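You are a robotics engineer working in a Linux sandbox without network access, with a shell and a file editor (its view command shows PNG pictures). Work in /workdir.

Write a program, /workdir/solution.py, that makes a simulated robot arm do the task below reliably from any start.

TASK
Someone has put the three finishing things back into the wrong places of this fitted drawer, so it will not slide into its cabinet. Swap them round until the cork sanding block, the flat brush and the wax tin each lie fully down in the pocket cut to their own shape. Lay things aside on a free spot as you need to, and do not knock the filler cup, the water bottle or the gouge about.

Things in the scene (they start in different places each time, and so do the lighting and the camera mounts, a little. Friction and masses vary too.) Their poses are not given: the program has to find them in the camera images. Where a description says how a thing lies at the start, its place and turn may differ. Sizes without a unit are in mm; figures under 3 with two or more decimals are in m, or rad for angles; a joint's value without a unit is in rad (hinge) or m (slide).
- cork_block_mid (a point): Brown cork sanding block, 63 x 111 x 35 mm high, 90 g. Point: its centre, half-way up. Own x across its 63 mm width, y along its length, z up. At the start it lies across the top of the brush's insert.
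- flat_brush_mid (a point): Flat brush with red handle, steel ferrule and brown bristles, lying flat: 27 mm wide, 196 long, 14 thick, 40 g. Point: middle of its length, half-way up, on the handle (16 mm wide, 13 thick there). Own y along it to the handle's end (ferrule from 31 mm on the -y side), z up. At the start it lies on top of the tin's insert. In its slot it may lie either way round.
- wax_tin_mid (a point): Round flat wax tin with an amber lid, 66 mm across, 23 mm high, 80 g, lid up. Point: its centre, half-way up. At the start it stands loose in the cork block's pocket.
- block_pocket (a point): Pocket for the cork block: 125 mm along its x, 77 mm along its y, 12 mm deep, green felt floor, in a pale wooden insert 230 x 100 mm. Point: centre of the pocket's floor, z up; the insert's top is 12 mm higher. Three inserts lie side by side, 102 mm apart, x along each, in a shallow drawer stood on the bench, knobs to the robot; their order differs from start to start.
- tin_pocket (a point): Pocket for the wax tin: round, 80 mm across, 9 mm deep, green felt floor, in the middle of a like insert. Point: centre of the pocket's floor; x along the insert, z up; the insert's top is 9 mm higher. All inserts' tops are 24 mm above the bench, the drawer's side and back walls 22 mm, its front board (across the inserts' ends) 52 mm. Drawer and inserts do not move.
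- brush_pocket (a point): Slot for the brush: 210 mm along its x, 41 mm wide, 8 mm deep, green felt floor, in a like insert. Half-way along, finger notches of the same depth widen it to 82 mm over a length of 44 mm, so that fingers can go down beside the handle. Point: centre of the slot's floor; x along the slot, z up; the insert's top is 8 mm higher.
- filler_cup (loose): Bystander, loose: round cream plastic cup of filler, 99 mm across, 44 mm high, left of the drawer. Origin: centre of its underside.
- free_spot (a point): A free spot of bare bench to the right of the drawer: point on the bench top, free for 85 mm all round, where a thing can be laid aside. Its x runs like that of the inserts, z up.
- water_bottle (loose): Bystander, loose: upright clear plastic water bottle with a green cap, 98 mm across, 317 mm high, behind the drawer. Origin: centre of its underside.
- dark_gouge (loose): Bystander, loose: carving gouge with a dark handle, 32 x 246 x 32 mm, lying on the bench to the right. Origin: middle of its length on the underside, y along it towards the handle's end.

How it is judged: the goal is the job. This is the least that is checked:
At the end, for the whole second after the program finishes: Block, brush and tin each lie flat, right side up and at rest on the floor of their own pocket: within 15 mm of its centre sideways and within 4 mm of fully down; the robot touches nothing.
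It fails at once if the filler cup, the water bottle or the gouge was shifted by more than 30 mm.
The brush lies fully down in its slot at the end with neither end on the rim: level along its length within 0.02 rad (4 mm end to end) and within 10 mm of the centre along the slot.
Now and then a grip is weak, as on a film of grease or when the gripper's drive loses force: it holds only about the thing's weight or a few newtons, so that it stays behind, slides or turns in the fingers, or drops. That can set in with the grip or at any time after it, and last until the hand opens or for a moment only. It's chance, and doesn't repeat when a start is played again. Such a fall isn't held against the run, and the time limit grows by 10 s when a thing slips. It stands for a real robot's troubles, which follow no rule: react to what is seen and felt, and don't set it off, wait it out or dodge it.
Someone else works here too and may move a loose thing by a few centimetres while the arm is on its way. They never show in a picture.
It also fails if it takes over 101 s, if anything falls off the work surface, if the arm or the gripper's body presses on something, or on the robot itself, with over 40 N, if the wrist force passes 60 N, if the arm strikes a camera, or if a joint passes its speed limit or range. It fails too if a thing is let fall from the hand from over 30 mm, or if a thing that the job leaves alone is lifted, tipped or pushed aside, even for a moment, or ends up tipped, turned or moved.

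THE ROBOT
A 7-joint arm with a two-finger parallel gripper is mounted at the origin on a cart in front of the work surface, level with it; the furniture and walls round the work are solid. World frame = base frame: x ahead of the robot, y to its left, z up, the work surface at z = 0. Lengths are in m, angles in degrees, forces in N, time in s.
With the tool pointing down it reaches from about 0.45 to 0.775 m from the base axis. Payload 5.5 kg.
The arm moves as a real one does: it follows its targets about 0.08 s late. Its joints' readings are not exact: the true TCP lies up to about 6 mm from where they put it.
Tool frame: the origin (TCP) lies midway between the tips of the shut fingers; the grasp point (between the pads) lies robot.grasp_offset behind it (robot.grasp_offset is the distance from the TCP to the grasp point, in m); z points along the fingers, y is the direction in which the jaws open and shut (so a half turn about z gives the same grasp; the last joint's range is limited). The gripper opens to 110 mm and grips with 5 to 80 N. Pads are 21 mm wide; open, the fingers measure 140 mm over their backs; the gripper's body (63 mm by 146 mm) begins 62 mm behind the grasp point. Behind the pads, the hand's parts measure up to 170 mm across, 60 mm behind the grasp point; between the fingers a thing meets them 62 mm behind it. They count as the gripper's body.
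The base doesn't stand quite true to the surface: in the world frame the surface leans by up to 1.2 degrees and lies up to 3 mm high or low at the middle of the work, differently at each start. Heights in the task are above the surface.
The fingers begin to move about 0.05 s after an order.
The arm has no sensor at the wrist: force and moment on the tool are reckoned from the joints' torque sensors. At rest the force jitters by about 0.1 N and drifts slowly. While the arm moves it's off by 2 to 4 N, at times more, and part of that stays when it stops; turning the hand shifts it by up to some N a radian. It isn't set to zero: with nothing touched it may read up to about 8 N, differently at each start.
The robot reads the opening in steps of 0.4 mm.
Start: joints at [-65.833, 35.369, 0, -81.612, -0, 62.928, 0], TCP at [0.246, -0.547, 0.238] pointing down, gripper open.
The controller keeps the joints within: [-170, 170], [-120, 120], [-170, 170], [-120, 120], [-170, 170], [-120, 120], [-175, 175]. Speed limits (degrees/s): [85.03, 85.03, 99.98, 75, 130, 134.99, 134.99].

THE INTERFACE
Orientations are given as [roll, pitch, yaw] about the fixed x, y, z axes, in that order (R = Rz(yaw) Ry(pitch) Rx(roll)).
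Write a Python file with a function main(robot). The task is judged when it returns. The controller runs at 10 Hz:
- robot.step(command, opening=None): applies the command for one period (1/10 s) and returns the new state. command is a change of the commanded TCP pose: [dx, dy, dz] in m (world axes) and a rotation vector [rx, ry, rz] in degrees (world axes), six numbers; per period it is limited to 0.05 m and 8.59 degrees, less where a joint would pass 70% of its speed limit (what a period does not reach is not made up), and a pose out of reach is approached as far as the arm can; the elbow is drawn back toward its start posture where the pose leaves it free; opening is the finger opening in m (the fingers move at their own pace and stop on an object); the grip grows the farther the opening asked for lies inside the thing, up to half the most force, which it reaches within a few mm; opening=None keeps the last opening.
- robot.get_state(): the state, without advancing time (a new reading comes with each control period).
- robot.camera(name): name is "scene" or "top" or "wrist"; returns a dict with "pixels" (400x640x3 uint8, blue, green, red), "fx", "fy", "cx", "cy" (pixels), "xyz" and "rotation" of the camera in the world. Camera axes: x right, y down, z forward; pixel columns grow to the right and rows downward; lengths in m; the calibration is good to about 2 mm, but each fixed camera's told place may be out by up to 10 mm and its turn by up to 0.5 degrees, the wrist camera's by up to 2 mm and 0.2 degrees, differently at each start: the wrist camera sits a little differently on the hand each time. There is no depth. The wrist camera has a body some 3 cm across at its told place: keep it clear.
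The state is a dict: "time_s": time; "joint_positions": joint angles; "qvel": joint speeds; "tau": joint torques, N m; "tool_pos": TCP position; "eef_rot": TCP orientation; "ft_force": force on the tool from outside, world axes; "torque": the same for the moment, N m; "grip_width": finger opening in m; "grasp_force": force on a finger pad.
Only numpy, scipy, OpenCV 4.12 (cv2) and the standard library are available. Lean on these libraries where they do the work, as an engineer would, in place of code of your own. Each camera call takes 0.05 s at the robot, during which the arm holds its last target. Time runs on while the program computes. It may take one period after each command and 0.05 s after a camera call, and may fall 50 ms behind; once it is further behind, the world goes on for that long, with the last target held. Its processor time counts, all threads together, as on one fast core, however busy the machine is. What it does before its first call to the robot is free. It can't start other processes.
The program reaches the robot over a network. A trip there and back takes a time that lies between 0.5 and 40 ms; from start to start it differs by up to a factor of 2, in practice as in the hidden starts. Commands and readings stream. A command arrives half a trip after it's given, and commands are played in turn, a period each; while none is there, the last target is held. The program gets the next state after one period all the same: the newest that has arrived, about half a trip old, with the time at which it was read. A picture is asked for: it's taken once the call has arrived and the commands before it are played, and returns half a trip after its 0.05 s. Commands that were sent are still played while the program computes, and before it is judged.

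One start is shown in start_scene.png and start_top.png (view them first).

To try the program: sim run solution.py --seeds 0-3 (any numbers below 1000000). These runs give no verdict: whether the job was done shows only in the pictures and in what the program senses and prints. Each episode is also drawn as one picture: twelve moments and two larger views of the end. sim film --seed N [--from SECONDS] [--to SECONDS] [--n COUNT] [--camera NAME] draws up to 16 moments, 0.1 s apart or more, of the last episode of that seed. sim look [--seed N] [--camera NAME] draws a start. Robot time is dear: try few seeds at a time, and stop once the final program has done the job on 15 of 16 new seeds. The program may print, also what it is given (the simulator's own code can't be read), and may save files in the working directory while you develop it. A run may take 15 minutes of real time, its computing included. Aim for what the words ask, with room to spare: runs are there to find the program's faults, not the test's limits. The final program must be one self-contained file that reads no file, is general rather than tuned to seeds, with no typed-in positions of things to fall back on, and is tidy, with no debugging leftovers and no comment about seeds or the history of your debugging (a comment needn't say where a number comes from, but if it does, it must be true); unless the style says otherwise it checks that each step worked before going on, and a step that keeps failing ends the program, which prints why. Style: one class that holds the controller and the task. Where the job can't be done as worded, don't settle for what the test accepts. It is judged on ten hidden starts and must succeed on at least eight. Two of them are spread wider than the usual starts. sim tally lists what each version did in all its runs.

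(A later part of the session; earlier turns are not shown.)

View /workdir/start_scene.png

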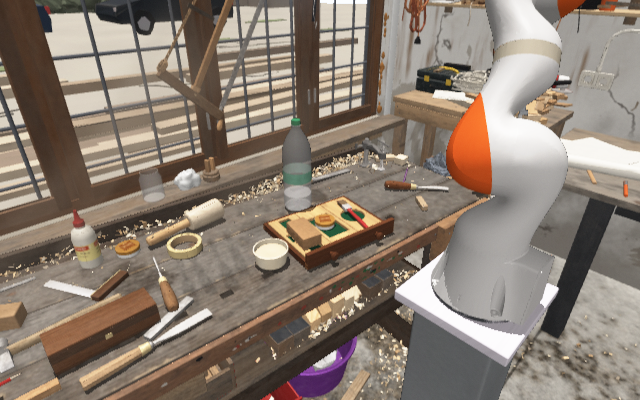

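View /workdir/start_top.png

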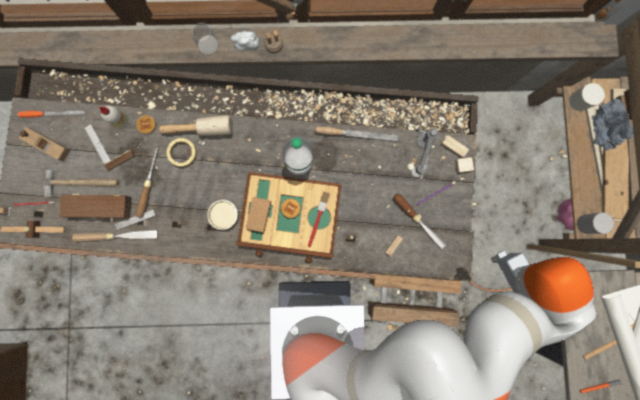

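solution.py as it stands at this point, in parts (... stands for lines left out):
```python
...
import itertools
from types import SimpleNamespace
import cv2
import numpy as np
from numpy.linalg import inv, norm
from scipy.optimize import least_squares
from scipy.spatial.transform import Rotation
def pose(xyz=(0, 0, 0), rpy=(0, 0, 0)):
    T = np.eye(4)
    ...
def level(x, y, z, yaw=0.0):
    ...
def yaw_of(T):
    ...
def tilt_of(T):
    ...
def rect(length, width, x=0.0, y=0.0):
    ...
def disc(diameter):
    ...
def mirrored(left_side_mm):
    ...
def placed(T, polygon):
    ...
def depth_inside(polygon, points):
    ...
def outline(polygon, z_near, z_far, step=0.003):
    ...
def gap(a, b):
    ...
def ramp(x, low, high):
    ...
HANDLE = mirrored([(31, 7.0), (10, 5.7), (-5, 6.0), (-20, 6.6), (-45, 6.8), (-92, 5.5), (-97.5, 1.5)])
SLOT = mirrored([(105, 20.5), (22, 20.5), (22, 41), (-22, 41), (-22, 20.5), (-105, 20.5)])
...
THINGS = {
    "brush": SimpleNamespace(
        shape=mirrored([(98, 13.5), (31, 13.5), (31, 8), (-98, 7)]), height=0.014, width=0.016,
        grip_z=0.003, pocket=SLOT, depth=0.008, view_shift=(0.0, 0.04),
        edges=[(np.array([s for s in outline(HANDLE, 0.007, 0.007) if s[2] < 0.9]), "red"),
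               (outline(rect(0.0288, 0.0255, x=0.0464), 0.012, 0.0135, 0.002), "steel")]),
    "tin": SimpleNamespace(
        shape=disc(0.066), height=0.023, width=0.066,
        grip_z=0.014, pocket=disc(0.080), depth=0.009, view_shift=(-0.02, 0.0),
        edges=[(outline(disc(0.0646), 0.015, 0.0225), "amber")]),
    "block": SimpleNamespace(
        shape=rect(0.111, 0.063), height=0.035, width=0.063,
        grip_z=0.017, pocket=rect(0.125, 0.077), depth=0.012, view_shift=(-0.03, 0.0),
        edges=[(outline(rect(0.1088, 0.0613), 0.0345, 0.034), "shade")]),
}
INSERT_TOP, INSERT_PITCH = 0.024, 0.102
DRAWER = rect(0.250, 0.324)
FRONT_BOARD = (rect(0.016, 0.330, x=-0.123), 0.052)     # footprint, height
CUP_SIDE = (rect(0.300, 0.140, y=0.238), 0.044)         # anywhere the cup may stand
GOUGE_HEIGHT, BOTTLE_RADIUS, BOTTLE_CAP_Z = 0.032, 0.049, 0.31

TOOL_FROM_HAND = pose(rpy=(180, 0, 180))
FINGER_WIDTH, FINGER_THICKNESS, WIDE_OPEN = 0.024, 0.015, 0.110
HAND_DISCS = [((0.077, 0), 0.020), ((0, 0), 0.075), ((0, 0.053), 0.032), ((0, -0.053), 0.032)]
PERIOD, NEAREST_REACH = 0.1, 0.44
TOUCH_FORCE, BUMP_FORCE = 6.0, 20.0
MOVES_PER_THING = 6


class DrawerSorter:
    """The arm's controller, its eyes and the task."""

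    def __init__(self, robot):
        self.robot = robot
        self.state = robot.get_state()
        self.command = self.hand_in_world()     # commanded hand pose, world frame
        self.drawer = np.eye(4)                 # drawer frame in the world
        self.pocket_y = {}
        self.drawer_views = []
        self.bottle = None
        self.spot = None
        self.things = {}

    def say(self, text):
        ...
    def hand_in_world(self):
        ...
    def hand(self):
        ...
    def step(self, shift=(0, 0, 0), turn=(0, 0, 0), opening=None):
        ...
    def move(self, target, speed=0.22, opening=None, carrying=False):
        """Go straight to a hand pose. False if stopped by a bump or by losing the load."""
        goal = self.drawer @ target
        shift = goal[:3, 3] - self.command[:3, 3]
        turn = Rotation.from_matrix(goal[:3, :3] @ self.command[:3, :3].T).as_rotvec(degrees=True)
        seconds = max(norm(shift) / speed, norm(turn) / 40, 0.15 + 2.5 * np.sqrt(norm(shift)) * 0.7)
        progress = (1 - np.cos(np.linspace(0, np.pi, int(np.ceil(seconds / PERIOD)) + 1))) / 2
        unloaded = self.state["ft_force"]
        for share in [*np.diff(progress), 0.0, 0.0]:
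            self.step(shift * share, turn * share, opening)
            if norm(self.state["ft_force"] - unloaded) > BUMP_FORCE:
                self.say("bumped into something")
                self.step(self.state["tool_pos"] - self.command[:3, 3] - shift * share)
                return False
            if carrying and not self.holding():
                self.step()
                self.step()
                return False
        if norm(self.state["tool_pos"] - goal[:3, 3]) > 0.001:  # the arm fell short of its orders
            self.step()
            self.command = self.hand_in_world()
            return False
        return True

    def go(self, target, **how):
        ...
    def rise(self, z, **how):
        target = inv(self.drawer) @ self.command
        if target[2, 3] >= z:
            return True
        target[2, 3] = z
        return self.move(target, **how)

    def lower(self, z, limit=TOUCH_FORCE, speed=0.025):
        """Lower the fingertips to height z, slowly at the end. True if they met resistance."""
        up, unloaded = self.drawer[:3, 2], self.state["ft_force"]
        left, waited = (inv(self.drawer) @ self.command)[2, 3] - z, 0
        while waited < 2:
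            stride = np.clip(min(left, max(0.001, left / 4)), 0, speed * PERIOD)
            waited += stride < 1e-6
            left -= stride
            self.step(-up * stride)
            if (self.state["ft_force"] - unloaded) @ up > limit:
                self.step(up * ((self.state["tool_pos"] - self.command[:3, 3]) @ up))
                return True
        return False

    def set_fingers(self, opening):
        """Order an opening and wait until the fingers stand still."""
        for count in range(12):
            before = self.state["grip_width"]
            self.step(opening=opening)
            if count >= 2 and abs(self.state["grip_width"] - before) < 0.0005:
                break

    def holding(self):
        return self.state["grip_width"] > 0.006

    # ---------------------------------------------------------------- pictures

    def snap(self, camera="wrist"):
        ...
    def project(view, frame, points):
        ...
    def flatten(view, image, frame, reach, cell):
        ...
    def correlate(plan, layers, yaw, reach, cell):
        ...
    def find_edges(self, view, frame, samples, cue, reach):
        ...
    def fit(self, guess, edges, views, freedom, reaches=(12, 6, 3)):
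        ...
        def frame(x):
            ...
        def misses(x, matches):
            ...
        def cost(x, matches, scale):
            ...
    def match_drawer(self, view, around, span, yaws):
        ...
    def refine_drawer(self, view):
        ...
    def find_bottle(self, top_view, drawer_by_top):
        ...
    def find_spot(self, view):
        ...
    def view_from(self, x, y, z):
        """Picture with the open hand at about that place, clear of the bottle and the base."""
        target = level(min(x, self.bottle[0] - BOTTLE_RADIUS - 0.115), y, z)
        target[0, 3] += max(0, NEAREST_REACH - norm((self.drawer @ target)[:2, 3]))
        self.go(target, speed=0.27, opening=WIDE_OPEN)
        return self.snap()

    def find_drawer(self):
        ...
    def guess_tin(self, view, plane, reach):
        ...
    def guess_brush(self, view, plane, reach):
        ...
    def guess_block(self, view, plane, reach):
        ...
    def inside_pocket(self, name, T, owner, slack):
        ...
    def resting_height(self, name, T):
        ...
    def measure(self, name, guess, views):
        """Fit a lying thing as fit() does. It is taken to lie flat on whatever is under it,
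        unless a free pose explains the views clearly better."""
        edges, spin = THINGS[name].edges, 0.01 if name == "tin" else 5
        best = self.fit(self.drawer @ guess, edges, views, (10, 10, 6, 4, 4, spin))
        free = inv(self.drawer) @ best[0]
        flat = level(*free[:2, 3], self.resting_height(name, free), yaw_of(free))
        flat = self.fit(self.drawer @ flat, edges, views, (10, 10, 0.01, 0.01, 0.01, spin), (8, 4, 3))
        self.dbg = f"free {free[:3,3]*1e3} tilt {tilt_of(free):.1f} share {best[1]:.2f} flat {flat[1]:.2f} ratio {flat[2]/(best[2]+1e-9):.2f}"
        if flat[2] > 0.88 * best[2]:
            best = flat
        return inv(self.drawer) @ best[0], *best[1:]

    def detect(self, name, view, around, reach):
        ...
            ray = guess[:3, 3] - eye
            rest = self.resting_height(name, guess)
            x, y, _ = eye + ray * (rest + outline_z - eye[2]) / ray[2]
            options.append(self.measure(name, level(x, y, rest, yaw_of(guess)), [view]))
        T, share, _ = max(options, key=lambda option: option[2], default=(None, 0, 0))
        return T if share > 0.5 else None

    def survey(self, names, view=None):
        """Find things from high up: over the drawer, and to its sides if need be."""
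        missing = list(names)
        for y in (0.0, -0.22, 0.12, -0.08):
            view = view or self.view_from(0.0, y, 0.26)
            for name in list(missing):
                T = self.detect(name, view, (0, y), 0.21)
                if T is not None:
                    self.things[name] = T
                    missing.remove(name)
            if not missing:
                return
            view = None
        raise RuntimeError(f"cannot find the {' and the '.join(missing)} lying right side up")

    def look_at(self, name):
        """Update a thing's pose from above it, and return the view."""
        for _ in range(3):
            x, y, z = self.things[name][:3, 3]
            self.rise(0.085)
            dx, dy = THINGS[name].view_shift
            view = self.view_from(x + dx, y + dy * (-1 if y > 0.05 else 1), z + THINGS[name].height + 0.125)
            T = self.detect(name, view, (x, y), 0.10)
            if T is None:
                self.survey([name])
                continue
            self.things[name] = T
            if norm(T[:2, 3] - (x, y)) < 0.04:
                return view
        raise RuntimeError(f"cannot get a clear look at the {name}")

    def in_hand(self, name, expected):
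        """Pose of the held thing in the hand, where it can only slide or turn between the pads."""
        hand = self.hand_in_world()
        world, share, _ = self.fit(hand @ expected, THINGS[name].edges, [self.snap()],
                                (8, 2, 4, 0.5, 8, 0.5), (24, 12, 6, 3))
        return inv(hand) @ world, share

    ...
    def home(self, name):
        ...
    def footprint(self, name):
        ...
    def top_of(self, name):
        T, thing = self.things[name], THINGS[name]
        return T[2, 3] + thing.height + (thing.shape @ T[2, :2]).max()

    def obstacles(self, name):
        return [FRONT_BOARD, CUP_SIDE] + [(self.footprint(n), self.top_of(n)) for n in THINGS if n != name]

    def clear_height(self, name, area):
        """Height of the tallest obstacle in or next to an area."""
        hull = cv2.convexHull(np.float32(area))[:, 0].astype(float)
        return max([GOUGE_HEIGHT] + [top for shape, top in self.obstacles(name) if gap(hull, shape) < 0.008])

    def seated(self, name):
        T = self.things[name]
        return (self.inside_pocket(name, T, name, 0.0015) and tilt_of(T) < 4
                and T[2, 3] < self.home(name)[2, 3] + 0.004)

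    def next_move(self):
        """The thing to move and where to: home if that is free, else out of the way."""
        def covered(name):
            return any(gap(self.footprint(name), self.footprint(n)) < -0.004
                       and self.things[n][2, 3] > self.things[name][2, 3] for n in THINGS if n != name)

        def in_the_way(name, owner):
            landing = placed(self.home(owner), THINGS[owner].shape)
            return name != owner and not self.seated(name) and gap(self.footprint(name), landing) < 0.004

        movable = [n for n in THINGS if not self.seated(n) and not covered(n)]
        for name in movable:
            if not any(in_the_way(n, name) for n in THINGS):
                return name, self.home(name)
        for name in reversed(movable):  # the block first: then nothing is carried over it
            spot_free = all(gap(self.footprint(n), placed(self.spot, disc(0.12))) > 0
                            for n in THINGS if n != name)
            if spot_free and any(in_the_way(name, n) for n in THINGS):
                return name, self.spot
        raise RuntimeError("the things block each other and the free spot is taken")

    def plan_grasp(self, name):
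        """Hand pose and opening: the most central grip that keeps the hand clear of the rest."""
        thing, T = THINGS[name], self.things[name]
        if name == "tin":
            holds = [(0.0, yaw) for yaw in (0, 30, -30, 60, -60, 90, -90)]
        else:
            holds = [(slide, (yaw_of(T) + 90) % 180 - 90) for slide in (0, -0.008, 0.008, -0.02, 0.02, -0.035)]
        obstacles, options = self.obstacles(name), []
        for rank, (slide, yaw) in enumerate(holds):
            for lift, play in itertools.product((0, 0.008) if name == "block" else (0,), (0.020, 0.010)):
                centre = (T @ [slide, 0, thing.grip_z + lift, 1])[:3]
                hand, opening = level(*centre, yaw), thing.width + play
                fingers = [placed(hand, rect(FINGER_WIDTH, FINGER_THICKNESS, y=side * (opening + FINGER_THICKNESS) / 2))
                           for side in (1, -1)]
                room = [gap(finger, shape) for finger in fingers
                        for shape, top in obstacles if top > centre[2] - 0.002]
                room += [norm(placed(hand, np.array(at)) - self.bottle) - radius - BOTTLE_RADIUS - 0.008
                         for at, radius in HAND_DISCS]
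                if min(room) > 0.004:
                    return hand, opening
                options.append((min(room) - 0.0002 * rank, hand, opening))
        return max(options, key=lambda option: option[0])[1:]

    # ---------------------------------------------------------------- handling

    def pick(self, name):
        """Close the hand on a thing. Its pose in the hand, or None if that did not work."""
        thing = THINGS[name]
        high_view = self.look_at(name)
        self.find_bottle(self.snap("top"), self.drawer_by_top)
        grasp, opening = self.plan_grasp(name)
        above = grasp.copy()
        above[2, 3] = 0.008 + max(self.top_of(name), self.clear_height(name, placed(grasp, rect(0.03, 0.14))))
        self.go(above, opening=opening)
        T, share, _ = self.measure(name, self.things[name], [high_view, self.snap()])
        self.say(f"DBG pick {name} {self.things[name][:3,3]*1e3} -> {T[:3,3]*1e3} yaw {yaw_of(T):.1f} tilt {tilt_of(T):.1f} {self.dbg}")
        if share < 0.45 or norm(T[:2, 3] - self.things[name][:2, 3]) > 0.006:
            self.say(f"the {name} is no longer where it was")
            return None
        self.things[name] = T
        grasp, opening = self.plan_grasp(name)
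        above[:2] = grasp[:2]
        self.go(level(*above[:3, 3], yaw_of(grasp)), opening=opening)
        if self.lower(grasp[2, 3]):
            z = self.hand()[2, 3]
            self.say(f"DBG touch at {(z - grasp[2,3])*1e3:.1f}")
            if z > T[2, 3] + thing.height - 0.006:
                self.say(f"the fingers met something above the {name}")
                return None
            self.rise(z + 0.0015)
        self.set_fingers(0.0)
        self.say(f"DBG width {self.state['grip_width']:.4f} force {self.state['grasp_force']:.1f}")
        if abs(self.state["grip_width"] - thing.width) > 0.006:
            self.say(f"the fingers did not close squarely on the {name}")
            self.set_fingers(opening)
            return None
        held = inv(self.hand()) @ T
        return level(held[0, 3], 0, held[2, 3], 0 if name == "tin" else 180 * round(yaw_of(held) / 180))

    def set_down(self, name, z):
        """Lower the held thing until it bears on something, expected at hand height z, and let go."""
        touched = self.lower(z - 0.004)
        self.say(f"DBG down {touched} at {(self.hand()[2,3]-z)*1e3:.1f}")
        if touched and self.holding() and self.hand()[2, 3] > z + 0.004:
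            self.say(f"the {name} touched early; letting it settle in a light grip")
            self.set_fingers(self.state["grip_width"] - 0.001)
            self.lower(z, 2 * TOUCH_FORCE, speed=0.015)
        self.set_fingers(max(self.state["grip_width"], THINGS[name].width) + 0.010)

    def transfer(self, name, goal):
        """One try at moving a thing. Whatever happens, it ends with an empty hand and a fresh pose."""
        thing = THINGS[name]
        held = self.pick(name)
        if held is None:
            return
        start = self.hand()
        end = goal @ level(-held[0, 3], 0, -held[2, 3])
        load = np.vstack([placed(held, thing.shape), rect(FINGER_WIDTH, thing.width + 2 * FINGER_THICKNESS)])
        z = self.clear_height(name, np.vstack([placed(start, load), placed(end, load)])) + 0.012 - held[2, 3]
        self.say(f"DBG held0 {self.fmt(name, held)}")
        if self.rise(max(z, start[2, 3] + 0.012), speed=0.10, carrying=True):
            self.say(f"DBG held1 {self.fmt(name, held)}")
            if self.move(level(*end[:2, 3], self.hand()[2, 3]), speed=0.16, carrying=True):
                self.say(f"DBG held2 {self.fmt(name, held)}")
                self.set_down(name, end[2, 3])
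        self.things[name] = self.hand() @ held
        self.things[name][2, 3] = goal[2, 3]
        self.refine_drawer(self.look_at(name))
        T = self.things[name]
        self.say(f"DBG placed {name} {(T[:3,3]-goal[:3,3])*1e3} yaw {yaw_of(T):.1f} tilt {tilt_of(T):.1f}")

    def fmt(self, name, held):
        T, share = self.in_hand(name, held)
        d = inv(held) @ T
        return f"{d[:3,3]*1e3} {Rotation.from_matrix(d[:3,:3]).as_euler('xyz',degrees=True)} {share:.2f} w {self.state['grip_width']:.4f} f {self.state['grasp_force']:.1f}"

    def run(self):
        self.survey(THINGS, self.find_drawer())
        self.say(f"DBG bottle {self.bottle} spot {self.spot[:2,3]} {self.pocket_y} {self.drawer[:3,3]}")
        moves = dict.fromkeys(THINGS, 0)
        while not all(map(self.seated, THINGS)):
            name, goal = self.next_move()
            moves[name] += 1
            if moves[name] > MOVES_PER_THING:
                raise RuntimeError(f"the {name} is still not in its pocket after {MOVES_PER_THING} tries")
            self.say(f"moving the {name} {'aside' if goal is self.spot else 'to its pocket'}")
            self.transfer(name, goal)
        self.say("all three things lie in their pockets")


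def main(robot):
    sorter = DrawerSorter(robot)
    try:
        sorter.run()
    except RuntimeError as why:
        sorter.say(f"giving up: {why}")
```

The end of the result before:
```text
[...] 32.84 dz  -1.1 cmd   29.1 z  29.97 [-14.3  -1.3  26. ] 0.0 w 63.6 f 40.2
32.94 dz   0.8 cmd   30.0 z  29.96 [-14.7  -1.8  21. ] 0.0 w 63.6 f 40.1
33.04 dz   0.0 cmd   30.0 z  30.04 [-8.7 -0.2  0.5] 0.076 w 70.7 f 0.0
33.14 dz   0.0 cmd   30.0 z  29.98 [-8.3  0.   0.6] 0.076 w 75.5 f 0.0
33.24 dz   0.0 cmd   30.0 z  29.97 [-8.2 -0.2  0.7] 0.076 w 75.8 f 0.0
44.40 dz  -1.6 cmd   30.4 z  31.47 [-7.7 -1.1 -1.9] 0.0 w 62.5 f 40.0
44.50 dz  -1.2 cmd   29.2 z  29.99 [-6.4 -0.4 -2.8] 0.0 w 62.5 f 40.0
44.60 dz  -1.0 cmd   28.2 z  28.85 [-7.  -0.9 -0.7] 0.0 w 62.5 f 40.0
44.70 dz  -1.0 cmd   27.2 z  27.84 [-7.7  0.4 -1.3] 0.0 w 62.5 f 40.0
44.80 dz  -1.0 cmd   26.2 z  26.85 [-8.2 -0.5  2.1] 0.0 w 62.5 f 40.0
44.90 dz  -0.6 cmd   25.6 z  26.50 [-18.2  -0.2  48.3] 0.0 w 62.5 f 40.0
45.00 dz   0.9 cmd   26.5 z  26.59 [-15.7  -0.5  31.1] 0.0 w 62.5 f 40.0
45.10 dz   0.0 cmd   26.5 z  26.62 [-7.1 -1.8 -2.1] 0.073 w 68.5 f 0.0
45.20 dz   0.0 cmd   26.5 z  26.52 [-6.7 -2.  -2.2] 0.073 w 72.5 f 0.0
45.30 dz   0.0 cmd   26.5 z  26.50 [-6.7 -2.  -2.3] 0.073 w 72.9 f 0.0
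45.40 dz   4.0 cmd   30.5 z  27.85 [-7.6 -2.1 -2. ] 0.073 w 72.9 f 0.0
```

```bash
cd /workdir; python3 - <<'E'
s=open('solution.py').read()
def rep(a,b):
    global s
    assert s.count(a)==1,(a,s.count(a)); s=s.replace(a,b)
def between(a,b,new):
    global s
    i=s.index(a); j=s.index(b,i); s=s[:i]+new+s[j:]
rep("TOUCH_FORCE, BUMP_FORCE = 6.0, 20.0","""TOUCH_FORCE, BUMP_FORCE, LIGHT_GRIP, FIRM_GRIP = 8.0, 16.0, 9.0, 25.0
STRIDE, CREEP = 0.0025, 0.00035     # per period on the way down; the arm is about 60 N/mm stiff""")
rep('''GOUGE_HEIGHT, BOTTLE_RADIUS, BOTTLE_CAP_Z = 0.032, 0.049, 0.31''','''GOUGE_SIDE = (rect(0.500, 0.300, y=-0.330), 0.032)      # anywhere the gouge may lie
BOTTLE_RADIUS, BOTTLE_CAP_Z = 0.049, 0.31''')
rep("0.15 + 2.5 * np.sqrt(norm(shift)) * 0.7","0.15 + 1.8 * np.sqrt(norm(shift))")
rep("        self.things = {}\n","        self.things = {}                        # last known poses\n        self.handled = []                       # names, in the order in which they were moved\n        self.put_back = False                   # whether the last try ended with putting it back\n")
between("    def lower(","    def set_fingers",'''    def lower(self, z, creep_from):
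        """Lower the fingertips to height z, creeping below creep_from. True if they met resistance."""
        up, unloaded = self.drawer[:3, 2], self.state["ft_force"]
        now, waited = (inv(self.drawer) @ self.command)[2, 3], 0
        while waited < 2:
            stride = max(0, min(now - z, np.clip((now - creep_from) / 2, CREEP, STRIDE)))
            waited += stride < 1e-6
            now -= stride
            self.step(-up * stride)
            if (self.state["ft_force"] - unloaded) @ up > TOUCH_FORCE:
                self.step(up * ((self.state["tool_pos"] - self.command[:3, 3]) @ up + 0.001))
                return True
        return False

''')
rep('''    def holding(self):''','''    def ease_grip(self):
        """Hold so lightly that the thing gives in the fingers when it meets something."""
        opening = self.state["grip_width"] - 0.0012
        for _ in range(5):
            self.step(opening=opening)
            self.step()
            self.say(f"DBG ease {opening*1e3:.1f} {self.state['grip_width']*1e3:.1f} {self.state['grasp_force']:.1f}")
            if self.state["grasp_force"] < LIGHT_GRIP + 2:
                break
            opening += 0.0003

    def holding(self):''')
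rep("        if flat[2] > 0.88 * best[2]:\n","        if flat[2] > 0.88 * best[2] or (abs(free[2, 3] - rest) < 0.005 and tilt_of(free) < 4):\n")
rep("        flat = level(*free[:2, 3], self.resting_height(name, free), yaw_of(free))\n","        rest = self.resting_height(name, free)\n        flat = level(*free[:2, 3], rest, yaw_of(free))\n")
between("    def survey(","    def look_at(",'''    def survey(self, needed, view=None):
        """Update all poses from high over the drawer; look to its sides too for a needed thing
        that is missing. Other things that are not seen keep their last pose."""
        missing = list(THINGS)
        for y in (0.0, -0.22, 0.12, -0.08):
            view = view or self.view_from(0.0, y, 0.26)
            for name in list(missing):
                T = self.detect(name, view, (0, y), 0.21)
                if T is not None:
                    self.things[name] = T
                    missing.remove(name)
            missing, view = [name for name in missing if name in needed], None
            if not missing:
                return
        raise RuntimeError(f"cannot find the {' and the '.join(missing)} lying right side up")

''')
rep("            self.rise(0.085)\n","")
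rep("        target = level(min(x,","        self.rise(0.085)\n        target = level(min(x,")
rep('''        """Pose of the held thing in the hand, where it can only slide or turn between the pads."""''','''        """Pose of the held thing in the hand, where it can only slide or turn between the pads.
        None if it is not seen anywhere near the expected pose."""''')
rep("        return inv(hand) @ world, share\n","""        d = inv(hand @ expected) @ world
        self.say(f"DBG in hand {d[:3,3]*1e3} {Rotation.from_matrix(d[:3,:3]).as_euler('xyz',degrees=True)} {share:.2f} w {self.state['grip_width']:.4f} f {self.state['grasp_force']:.1f}")
        return inv(hand) @ world if share > 0.45 else None
""")
between("    def clear_height(","    def seated(",'''    def clear_height(self, name, area):
        """Height of the tallest obstacle in or next to the hull of some points."""
        hull = cv2.convexHull(np.float32(area))[:, 0].astype(float)
        return max([INSERT_TOP] + [top for shape, top in self.obstacles(name) + [GOUGE_SIDE]
                                   if gap(hull, shape) < 0.008])

    @staticmethod
    def fingers(hand, opening):
        """Footprints of the two fingers."""
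        return [placed(hand, rect(FINGER_WIDTH, FINGER_THICKNESS, y=side * (opening + FINGER_THICKNESS) / 2))
                for side in (1, -1)]

    def finger_floor(self, name, opening):
        """Height at which the fingertips would land if the hand went straight down."""
        heights = [0.0]
        for finger in self.fingers(self.hand(), opening):
            heights += [top for shape, top in self.obstacles(name) if gap(finger, shape) < 0.003]
            if gap(finger, DRAWER) < 0.003:
                heights.append(INSERT_TOP - max(
                    t.depth * (depth_inside(t.pocket + [0, self.pocket_y[n]], finger).min() > 0.003)
                    for n, t in THINGS.items()))
        return max(heights)

''')
between("        def covered(name):","        movable =",'''        def covered(name):
            later = self.handled[self.handled.index(name) + 1:] if name in self.handled else self.handled
            return any(gap(self.footprint(name), self.footprint(n)) < -0.002 for n in later)

        def in_the_way(name, owner):
            home, thing = self.home(owner), THINGS[owner]
            needed = [placed(home, thing.shape), *self.fingers(home, thing.width + 0.004)]
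            return (name != owner and not self.seated(name)
                    and any(gap(self.footprint(name), area) < 0.003 for area in needed))

''')
between("                fingers = [placed(hand, rect","                        for shape, top in obst","                room = [gap(finger, shape) for finger in self.fingers(hand, opening)\n")
between("    def pick(","def main(",'''    def pick(self, name):
        """Close the hand on a thing. Its pose in the hand, or None if that did not work."""
        thing = THINGS[name]
        high_view = self.look_at(name)
        self.find_bottle(self.snap("top"), self.drawer_by_top)
        grasp, opening = self.plan_grasp(name)
        z = 0.008 + max(self.top_of(name), self.clear_height(name, np.vstack(self.fingers(grasp, opening))))
        self.go(level(*grasp[:2, 3], z + 0.04, yaw_of(grasp)), opening=opening)
        self.go(level(*grasp[:2, 3], z, yaw_of(grasp)))

        T, share, _ = self.measure(name, self.things[name], [high_view, self.snap()])
        self.say(f"DBG pick {name} {self.things[name][:3,3]*1e3} -> {T[:3,3]*1e3} yaw {yaw_of(T):.1f} tilt {tilt_of(T):.1f} {self.dbg}")
        if share < 0.45 or norm(T[:2, 3] - self.things[name][:2, 3]) > 0.008:
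            self.say(f"the {name} is no longer where it was")
            return None
        self.things[name] = T
        grasp, opening = self.plan_grasp(name)
        self.go(level(*grasp[:2, 3], z, yaw_of(grasp)), opening=opening)

        creep_from = self.finger_floor(name, opening) + 0.006
        if tilt_of(T) > 4:
            creep_from = max(creep_from, self.top_of(name))
        if self.lower(grasp[2, 3], creep_from):
            self.say(f"DBG touch at {(self.hand()[2,3] - grasp[2,3])*1e3:.1f}")
            if self.hand()[2, 3] > self.top_of(name) - 0.004:
                self.say(f"the fingers met something above the {name}")
                return None
        self.set_fingers(0.0)
        if abs(self.state["grip_width"] - thing.width) > 0.007 or self.state["grasp_force"] < FIRM_GRIP:
            self.say(f"no firm, square grip on the {name}: {self.state['grip_width'] * 1000:.0f} mm, "
                     f"{self.state['grasp_force']:.0f} N")
            self.set_fingers(opening)
            return None

        # The pads have centred and squared it; what is left is its place along them and its pitch.
        held = inv(self.hand()) @ T
        pitch = np.degrees(np.arctan2(held[0, 2], held[2, 2]))
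        spin = 0 if name == "tin" else 180 * round(yaw_of(held) / 180)
        return pose((held[0, 3], 0, held[2, 3]), (0, pitch, 0)) @ level(0, 0, 0, spin)

    @staticmethod
    def levelled(held):
        """Where a held thing ends up in the hand when it is turned level about the pads."""
        pads = np.array([0, 0, 0.006])
        upright = level(0, 0, 0, 180 * round(yaw_of(held) / 180))
        upright[:3, 3] = pads + upright[:3, :3] @ held[:3, :3].T @ (held[:3, 3] - pads)
        return upright

    def lift(self, name, held, goal):
        """Raise the thing just high enough for the way to the goal. False if it did not come
        along as it was gripped."""
        thing, start = THINGS[name], self.hand()
        load = np.vstack([placed(held, thing.shape), *self.fingers(np.eye(4), thing.width)])
        lowest = held[2, 3] + (thing.shape @ held[2, :2]).min()
        z = self.clear_height(name, np.vstack([placed(start, load), placed(goal, load)])) + 0.012 - lowest
        if not self.rise(max(z, start[2, 3] + 0.018), speed=0.08, carrying=True):
            return False
        seen = self.in_hand(name, held)
        steady = (seen is not None and tilt_of(inv(held) @ seen) < 6 and seen[2, 3] > held[2, 3] - 0.007
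                  and self.state["grasp_force"] > FIRM_GRIP)
        self.put_back = not steady and not self.put_back    # never twice running
        return not self.put_back

    def carry(self, name, held, goal):
        """Bring the thing over the goal and line it up as it now sits in the fingers."""
        def over_goal(along):
            return level(goal[0, 3] - along, goal[1, 3], self.hand()[2, 3])

        along = self.levelled(held)[0, 3]
        for _ in range(3):
            if self.move(over_goal(along), speed=0.14, carrying=True):
                break
            if not self.holding():
                return
            self.rise(self.hand()[2, 3] + 0.015, speed=0.08)
        seen = self.in_hand(name, held)
        if seen is not None and abs(self.levelled(seen)[0, 3] - along) > 0.0025:
            self.say(f"the {name} has slid in the fingers; allowing for that")
            self.move(over_goal(self.levelled(seen)[0, 3]), speed=0.08, carrying=True)

    def set_down(self, name, held):
        """Lower the held thing until it bears on whatever is below, and let go."""
        held = self.levelled(held)
        z = self.resting_height(name, self.hand() @ held) - held[2, 3]
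        self.ease_grip()
        width = self.state["grip_width"]
        touched = self.lower(z - 0.003, max(z + 0.001, self.finger_floor(name, width) + 0.004))
        self.say(f"DBG down {touched} at {(self.hand()[2,3]-z)*1e3:.1f}")
        self.set_fingers(max(width, THINGS[name].width) + 0.010)

    def transfer(self, name, goal):
        """One try at moving a thing. It always ends with an empty hand. True if the thing is
        then seen at the goal."""
        held = self.pick(name)
        if held is None:
            return False
        self.handled = [n for n in self.handled if n != name] + [name]
        if self.lift(name, held, goal):
            self.carry(name, held, goal)
        elif self.holding():
            self.say(f"the {name} is slipping; putting it back to grip it anew")
        self.things[name] = self.hand() @ self.levelled(held)
        self.things[name][2, 3] = self.resting_height(name, self.things[name])
        if self.holding():
            self.set_down(name, held)
        else:
            self.say(f"the {name} slipped out of the fingers")
        self.refine_drawer(self.look_at(name))
        T = self.things[name]
        self.say(f"DBG placed {name} {(T[:3,3]-goal[:3,3])*1e3} yaw {yaw_of(T):.1f} tilt {tilt_of(T):.1f} {self.dbg}")
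        return norm(T[:3, 3] - goal[:3, 3]) < 0.007

    def finished(self):
        """True if a fresh look shows every thing seated. Doubtful ones get a closer look."""
        if not all(map(self.seated, THINGS)):
            return False
        view = self.view_from(-0.01, 0.0, 0.23)
        for name in THINGS:
            T = self.detect(name, view, self.things[name][:2, 3], 0.06)
            if T is not None:
                self.things[name] = T
            if T is None or not self.seated(name):
                self.look_at(name)
        return all(map(self.seated, THINGS))

    def run(self):
        self.survey(THINGS, self.find_drawer())
        self.say(f"DBG bottle {self.bottle*1e3} spot {self.spot[:2,3]*1e3} {self.pocket_y} {self.drawer[:3,3]*1e3}")
        tries = dict.fromkeys(THINGS, 0)
        while not self.finished():
            name, goal = self.next_move()
            tries[name] += 1
            if tries[name] > TRIES_PER_THING:
                raise RuntimeError(f"the {name} is still not in its pocket after {TRIES_PER_THING} tries")
            self.say(f"moving the {name} {'aside' if goal is self.spot else 'to its pocket'}")
            if not self.transfer(name, goal):
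                self.survey([])
        self.say("all three lie in their pockets, off centre by " + ", ".join(
            f"{norm(self.things[n][:2, 3] - self.home(n)[:2, 3]) * 1000:.1f} mm ({n})" for n in THINGS))


''')
rep("MOVES_PER_THING = 6","TRIES_PER_THING = 7")
open('solution.py','w').write(s)
E
cat solution.py wrap.py > dev.py; sim run dev.py --seeds 20; sim run dev.py --seeds 23-24
```

```text
seed 20: ran (59.71 s, 0.55 s of it while the program computed)
  peaks (forces smoothed over 0.04 s; joint_speed as a share of its limit): {'wrist_N': 16.8, 'joint_speed': 0.45}
  printed:
      3.3 s  DBG bottle [188.  20.] spot [ -53. -250.] {'brush': 0.102, 'block': 0, 'tin': -0.102} [456.4  25.6  -2.2]
      3.3 s  moving the block aside
      6.5 s  DBG pick block [-26.1  99.5  24. ] -> [-26.2  99.8  24. ] yaw -0.5 tilt 0.0 free [-26.1 100.5  22.6] tilt 1.8 share 0.70 flat 0.73 ratio 0.99
      9.3 s  DBG in hand [-0.2 -0.8 -2.2] [-0.1 -0.6  0.2] 0.84 w 0.0625 f 40.0
     12.1 s  DBG in hand [-0.9 -0.7 -2. ] [ 0.   0.4 -0. ] 0.73 w 0.0625 f 40.0
     12.4 s  DBG ease 61.3 62.5 40.0
     12.6 s  DBG ease 61.6 62.5 36.6
     12.8 s  DBG ease 61.9 62.5 28.6
     13.0 s  DBG ease 62.2 62.5 20.6
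     13.2 s  DBG ease 62.5 62.9 12.6
     15.9 s  DBG down True at 0.4
     18.0 s  DBG placed block [-0.2 -1.  -0. ] yaw -0.1 tilt 0.0 free [ -53.4 -251.4   -1.4] tilt 0.5 share 0.94 flat 0.94 ratio 1.00
     18.0 s  moving the brush to its pocket
     21.0 s  DBG pick brush [   1.8 -100.7   24. ] -> [   2.2 -100.6   24. ] yaw 4.5 tilt 0.0 free [   2.2 -100.9   23.5] tilt 1.5 share 0.90 flat 0.89 ratio 1.00
     24.5 s  DBG in hand [ 0.6 -0.8 -2.5] [-0.1 -2.1  0.2] 0.92 w 0.0141 f 40.0
     26.2 s  DBG in hand [ 1.9 -0.8 -3.3] [ 0.  -5.7  0.1] 0.93 w 0.0141 f 40.0
     26.5 s  DBG ease 12.9 14.1 40.0
     26.7 s  DBG ease 13.2 14.1 36.9
     26.9 s  DBG ease 13.5 14.1 29.6
     27.1 s  DBG ease 13.8 14.4 22.3
     27.3 s  DBG ease 14.1 14.4 15.2
     29.6 s  DBG down True at -0.9
     31.7 s  DBG placed brush [ 0.5 -1.2 -0. ] yaw 0.3 tilt 0.0 free [-65.3  99.1  25.9] tilt 2.0 share 0.52 flat 0.52 ratio 1.01
     31.7 s  moving the tin to its pocket
     34.5 s  DBG pick tin [ 6.  -0.6 12. ] -> [ 7.1 -0.1 12. ] yaw 0.0 tilt 0.0 free [ 5.2 -0.2  8.6] tilt 1.2 share 0.93 flat 0.62 ratio 0.84
     38.2 s  DBG in hand [-0.9 -0.7 -1.9] [-0.   1.2 -0. ] 0.98 w 0.0636 f 40.0
     39.3 s  DBG in hand [-1.  -0.7 -2.5] [0.1 1.2 0. ] 0.99 w 0.0636 f 40.0
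     39.5 s  DBG ease 62.4 63.6 40.0
     39.7 s  DBG ease 62.7 63.6 39.4
     39.9 s  DBG ease 63.0 63.6 31.4
     40.1 s  DBG ease 63.3 64.0 24.0
     40.3 s  DBG ease 63.6 64.0 17.2
     41.9 s  DBG down True at 0.1
     43.9 s  DBG placed tin [-1.1 -1.1 -0. ] yaw -0.0 tilt 0.0 free [  -0.3 -103.    15.1] tilt 3.0 share 0.99 flat 0.98 ratio 0.99
     43.9 s  moving the block to its pocket
     46.9 s  DBG pick block [ -52.7 -250.8   -0. ] -> [ -52.4 -250.5   -0. ] yaw 0.2 tilt 0.0 free [ -53.  -249.2   -2.2] tilt 2.6 share 0.82 flat 0.73 ratio 0.93
     49.8 s  DBG in hand [ 0.2 -0.9 -2.7] [-0.  -0.8 -0.3] 0.75 w 0.0625 f 40.0
     52.0 s  DBG in hand [-0.9 -0.9 -0.3] [-0.   1.2 -0.3] 0.79 w 0.0625 f 40.0
     52.2 s  DBG ease 61.3 62.5 40.0
     52.4 s  DBG ease 61.6 62.5 36.9
     52.6 s  DBG ease 61.9 62.5 28.9
     52.8 s  DBG ease 62.2 62.5 20.8
     53.0 s  DBG ease 62.5 62.9 12.8
     55.3 s  DBG down True at -0.0
     57.3 s  DBG placed block [-0.1 -1.1  0. ] yaw -0.5 tilt 0.0 free [ 1.  -3.1 16.1] tilt 4.5 share 0.92 flat 0.96 ratio 1.05
     58.2 s  all three lie in their pockets, off centre by 1.9 mm (brush), 2.2 mm (tin), 1.3 mm (block)
    rec 4074
seed 20 drawn, picture: /workdir/pics/film_6_20.png
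1 run
seed 23: ran (57.9 s, 0.51 s of it while the program computed)
  peaks (forces smoothed over 0.04 s; joint_speed as a share of its limit): {'wrist_N': 31.01, 'joint_speed': 0.52}
  printed:
      3.4 s  DBG bottle [188.  -4.] spot [   1. -250.] {'tin': 0.102, 'brush': 0, 'block': -0.102} [486.7 107.4   0.5]
      3.4 s  moving the block aside
      6.4 s  DBG pick block [ 9.   1.1 24. ] -> [ 8.8  1.6 24. ] yaw -6.1 tilt 0.0 free [ 8.9  2.5 23. ] tilt 1.9 share 0.82 flat 0.80 ratio 0.99
      9.2 s  DBG in hand [-2.1 -0.8 -0.6] [0.  2.3 0.1] 0.96 w 0.0625 f 40.0
     11.2 s  DBG in hand [-0.7 -0.7 -2.8] [ 0.  -0.1  0.1] 0.99 w 0.0625 f 40.0
     11.4 s  DBG ease 61.3 62.5 40.0
     11.7 s  DBG ease 61.6 62.5 36.0
     11.8 s  DBG ease 61.9 62.5 28.1
     12.1 s  DBG ease 62.2 62.5 20.3
     12.2 s  DBG ease 62.5 62.9 12.4
     15.2 s  DBG down True at -0.7
     17.2 s  DBG placed block [-0.3 -1.4 -0. ] yaw 0.3 tilt 0.0 free [  -0.3 -251.3   -3.2] tilt 1.1 share 0.96 flat 0.94 ratio 0.98
     17.2 s  moving the brush to its pocket
     20.6 s  DBG pick brush [  2.7 102.   24. ] -> [  2.6 102.9  24. ] yaw 10.2 tilt 0.0 free [  1.6 103.   19.1] tilt 1.1 share 0.92 flat 0.69 ratio 0.82
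     23.0 s  DBG in hand [-0.6 -0.8 -3.7] [-0.1 -0.   0. ] 0.94 w 0.0137 f 40.0
     24.1 s  DBG in hand [ 0.9 -0.8 -4.7] [-0.2 -4.2  0.2] 0.91 w 0.0137 f 40.0
     24.3 s  DBG ease 12.5 13.7 40.0
     24.5 s  DBG ease 12.8 13.7 39.4
     24.7 s  DBG ease 13.1 13.7 31.7
     24.9 s  DBG ease 13.4 14.1 24.8
     25.1 s  DBG ease 13.7 14.1 18.9
     26.8 s  DBG down True at 0.6
     28.9 s  DBG placed brush [-0.6 -0.7 -0. ] yaw -0.1 tilt 0.0 free [-66.1   1.8  29.7] tilt 2.7 share 0.51 flat 0.51 ratio 1.00
     28.9 s  moving the tin to its pocket
     31.9 s  DBG pick tin [-23.  -99.3  12. ] -> [-22.2 -98.8  12. ] yaw 0.0 tilt 0.0 free [-23.7 -98.7   9.3] tilt 1.4 share 0.89 flat 0.73 ratio 0.91
     35.6 s  DBG in hand [-0.7 -1.  -1.7] [-0.1  1.2 -0. ] 0.98 w 0.0636 f 39.7
     37.4 s  DBG in hand [-0.7 -1.1 -1.7] [-0.1  1.3 -0. ] 0.98 w 0.0636 f 39.7
     37.6 s  DBG ease 62.4 63.6 39.7
     37.8 s  DBG ease 62.7 63.6 36.6
     38.0 s  DBG ease 63.0 63.6 29.6
     38.2 s  DBG ease 63.3 64.0 22.9
     38.4 s  DBG ease 63.6 64.0 16.8
     40.3 s  DBG down True at -0.2
     42.3 s  DBG placed tin [-0.8 -1.3  0. ] yaw -0.0 tilt 0.0 free [  0.2 100.8  16.9] tilt 2.2 share 0.99 flat 0.99 ratio 1.00
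     42.3 s  moving the block to its pocket
     45.8 s  DBG pick block [   1.1 -251.2    0. ] -> [   1.4 -250.8   -0. ] yaw 0.2 tilt 0.0 free [   0.4 -249.4   -1.4] tilt 3.1 share 0.91 flat 0.83 ratio 0.93
     48.6 s  DBG in hand [-1.  -0.7 -1.2] [-0.   1.1  0. ] 0.99 w 0.0625 f 40.0
     50.0 s  DBG in hand [ 0.2 -0.2 -4.8] [0.  0.2 0. ] 0.96 w 0.0622 f 40.0
     50.2 s  DBG ease 61.0 62.2 40.0
     50.4 s  DBG ease 61.3 62.2 39.7
     50.6 s  DBG ease 61.6 62.2 32.8
     50.8 s  DBG ease 61.9 62.5 26.0
     51.0 s  DBG ease 62.2 62.5 19.1
     52.3 s  DBG down True at 4.0
     54.3 s  DBG placed block [ 0.1 -1.1 -0. ] yaw -0.1 tilt 0.0 free [   0.2 -102.6   11.7] tilt 1.1 share 0.98 flat 0.98 ratio 1.00
     56.5 s  all three lie in their pockets, off centre by 1.8 mm (brush), 2.1 mm (tin), 1.3 mm (block)
    rec 97207
seed 24: ran (59.54 s, 0.51 s of it while the program computed)
  peaks (forces smoothed over 0.04 s; joint_speed as a share of its limit): {'wrist_N': 26.44, 'joint_speed': 0.41}
  printed:
      3.6 s  DBG bottle [188.   4.] spot [   1. -250.] {'brush': 0.102, 'block': 0, 'tin': -0.102} [516.8  89.4  -1.1]
      3.6 s  moving the block aside
      6.7 s  DBG pick block [ 13.2 100.4  24. ] -> [ 13.  100.6  24. ] yaw 4.4 tilt 0.0 free [ 12.6 101.1  20.8] tilt 1.2 share 0.91 flat 0.81 ratio 0.92
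      9.5 s  DBG in hand [ 2.5 -0.4 -0.2] [ 0.  -3.6 -0.1] 0.84 w 0.0625 f 40.0
     12.3 s  DBG in hand [-3.3  0.8 -3.1] [-0.  3.  0.] 0.94 w 0.0625 f 40.0
     12.6 s  DBG ease 61.3 62.5 40.0
     12.8 s  DBG ease 61.6 62.5 36.6
     13.0 s  DBG ease 61.9 62.5 28.6
     13.2 s  DBG ease 62.2 62.5 20.6
     13.4 s  DBG ease 62.5 62.9 12.5
     15.6 s  DBG down True at 2.5
     17.7 s  DBG placed block [ 5.1  0.7 -0. ] yaw 0.8 tilt 0.0 free [   6.3 -249.8   -2. ] tilt 2.9 share 0.79 flat 0.73 ratio 0.92
     17.7 s  moving the brush to its pocket
     20.8 s  DBG pick brush [  1.2 -93.5  24. ] -> [  1.4 -93.9  24. ] yaw -3.7 tilt 0.0 free [  0.6 -94.3  20.8] tilt 1.6 share 0.92 flat 0.87 ratio 0.93
     24.2 s  DBG in hand [-0.8  0.8 -2.3] [-0.   1.4 -0. ] 0.96 w 0.0141 f 40.0
     25.9 s  DBG in hand [-0.5  0.8 -2.8] [-0.   0.1 -0.1] 0.96 w 0.0141 f 40.0
     26.1 s  DBG ease 12.9 14.1 40.0
     26.3 s  DBG ease 13.2 14.1 37.3
     26.5 s  DBG ease 13.5 14.1 30.0
     26.7 s  DBG ease 13.8 14.4 22.7
     26.9 s  DBG ease 14.1 14.4 15.6
     29.5 s  DBG down True at -1.8
     31.6 s  DBG placed brush [ 0.9  0.3 -0. ] yaw -0.3 tilt 0.0 free [-63.  101.   27.5] tilt 2.4 share 0.51 flat 0.52 ratio 1.02
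     31.6 s  moving the tin to its pocket
     34.4 s  DBG pick tin [-10.3   2.   12. ] -> [-9.5  2.4 12. ] yaw 0.0 tilt 0.0 free [-11.1   2.2   9.1] tilt 1.5 share 0.96 flat 0.77 ratio 0.89
     38.1 s  DBG in hand [-0.6  0.8 -1.7] [-0.   0.6 -0. ] 0.87 w 0.0644 f 40.0
     39.2 s  DBG in hand [-0.6  0.8 -1.9] [-0.1  0.7 -0. ] 0.88 w 0.0644 f 40.0
     39.4 s  DBG ease 63.2 64.4 40.0
     39.6 s  DBG ease 63.5 64.4 39.6
     39.8 s  DBG ease 63.8 64.4 31.8
     40.0 s  DBG ease 64.1 64.8 24.3
     40.2 s  DBG ease 64.4 64.8 17.2
     41.7 s  DBG down True at 0.4
     43.7 s  DBG placed tin [-0.9  0.7  0. ] yaw 0.0 tilt 0.0 free [  -0.5 -101.5   15.5] tilt 1.5 share 0.99 flat 0.99 ratio 1.00
     43.7 s  moving the block to its pocket
     46.7 s  DBG pick block [   1.  -248.7   -0. ] -> [   1.1 -248.6   -0. ] yaw 0.1 tilt 0.0 free [   0.7 -248.9   -2.2] tilt 0.4 share 0.84 flat 0.84 ratio 1.00
     49.6 s  DBG in hand [-2.3  0.8 -1.4] [-0.   2.3  0.1] 0.96 w 0.0625 f 40.0
     51.7 s  DBG in hand [-0.4 -0.3  2.1] [0.1 0.7 0. ] 0.97 w 0.0625 f 40.0
     51.9 s  DBG ease 61.3 62.5 40.0
     52.1 s  DBG ease 61.6 62.5 38.2
     52.3 s  DBG ease 61.9 62.5 29.9
     52.5 s  DBG ease 62.2 62.9 21.5
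     52.7 s  DBG ease 62.5 62.9 13.1
     55.2 s  DBG down True at -0.6
     57.2 s  DBG placed block [ 0.3  0.5 -0. ] yaw 0.1 tilt 0.0 free [-0.8  0.6  9.6] tilt 1.6 share 0.98 flat 0.97 ratio 0.99
     58.1 s  all three lie in their pockets, off centre by 2.5 mm (brush), 2.1 mm (tin), 0.6 mm (block)
    rec 13989
seed 23 drawn, picture: /workdir/pics/film_8_23.png
seed 24 drawn, picture: /workdir/pics/film_8_24.png
2 run
```

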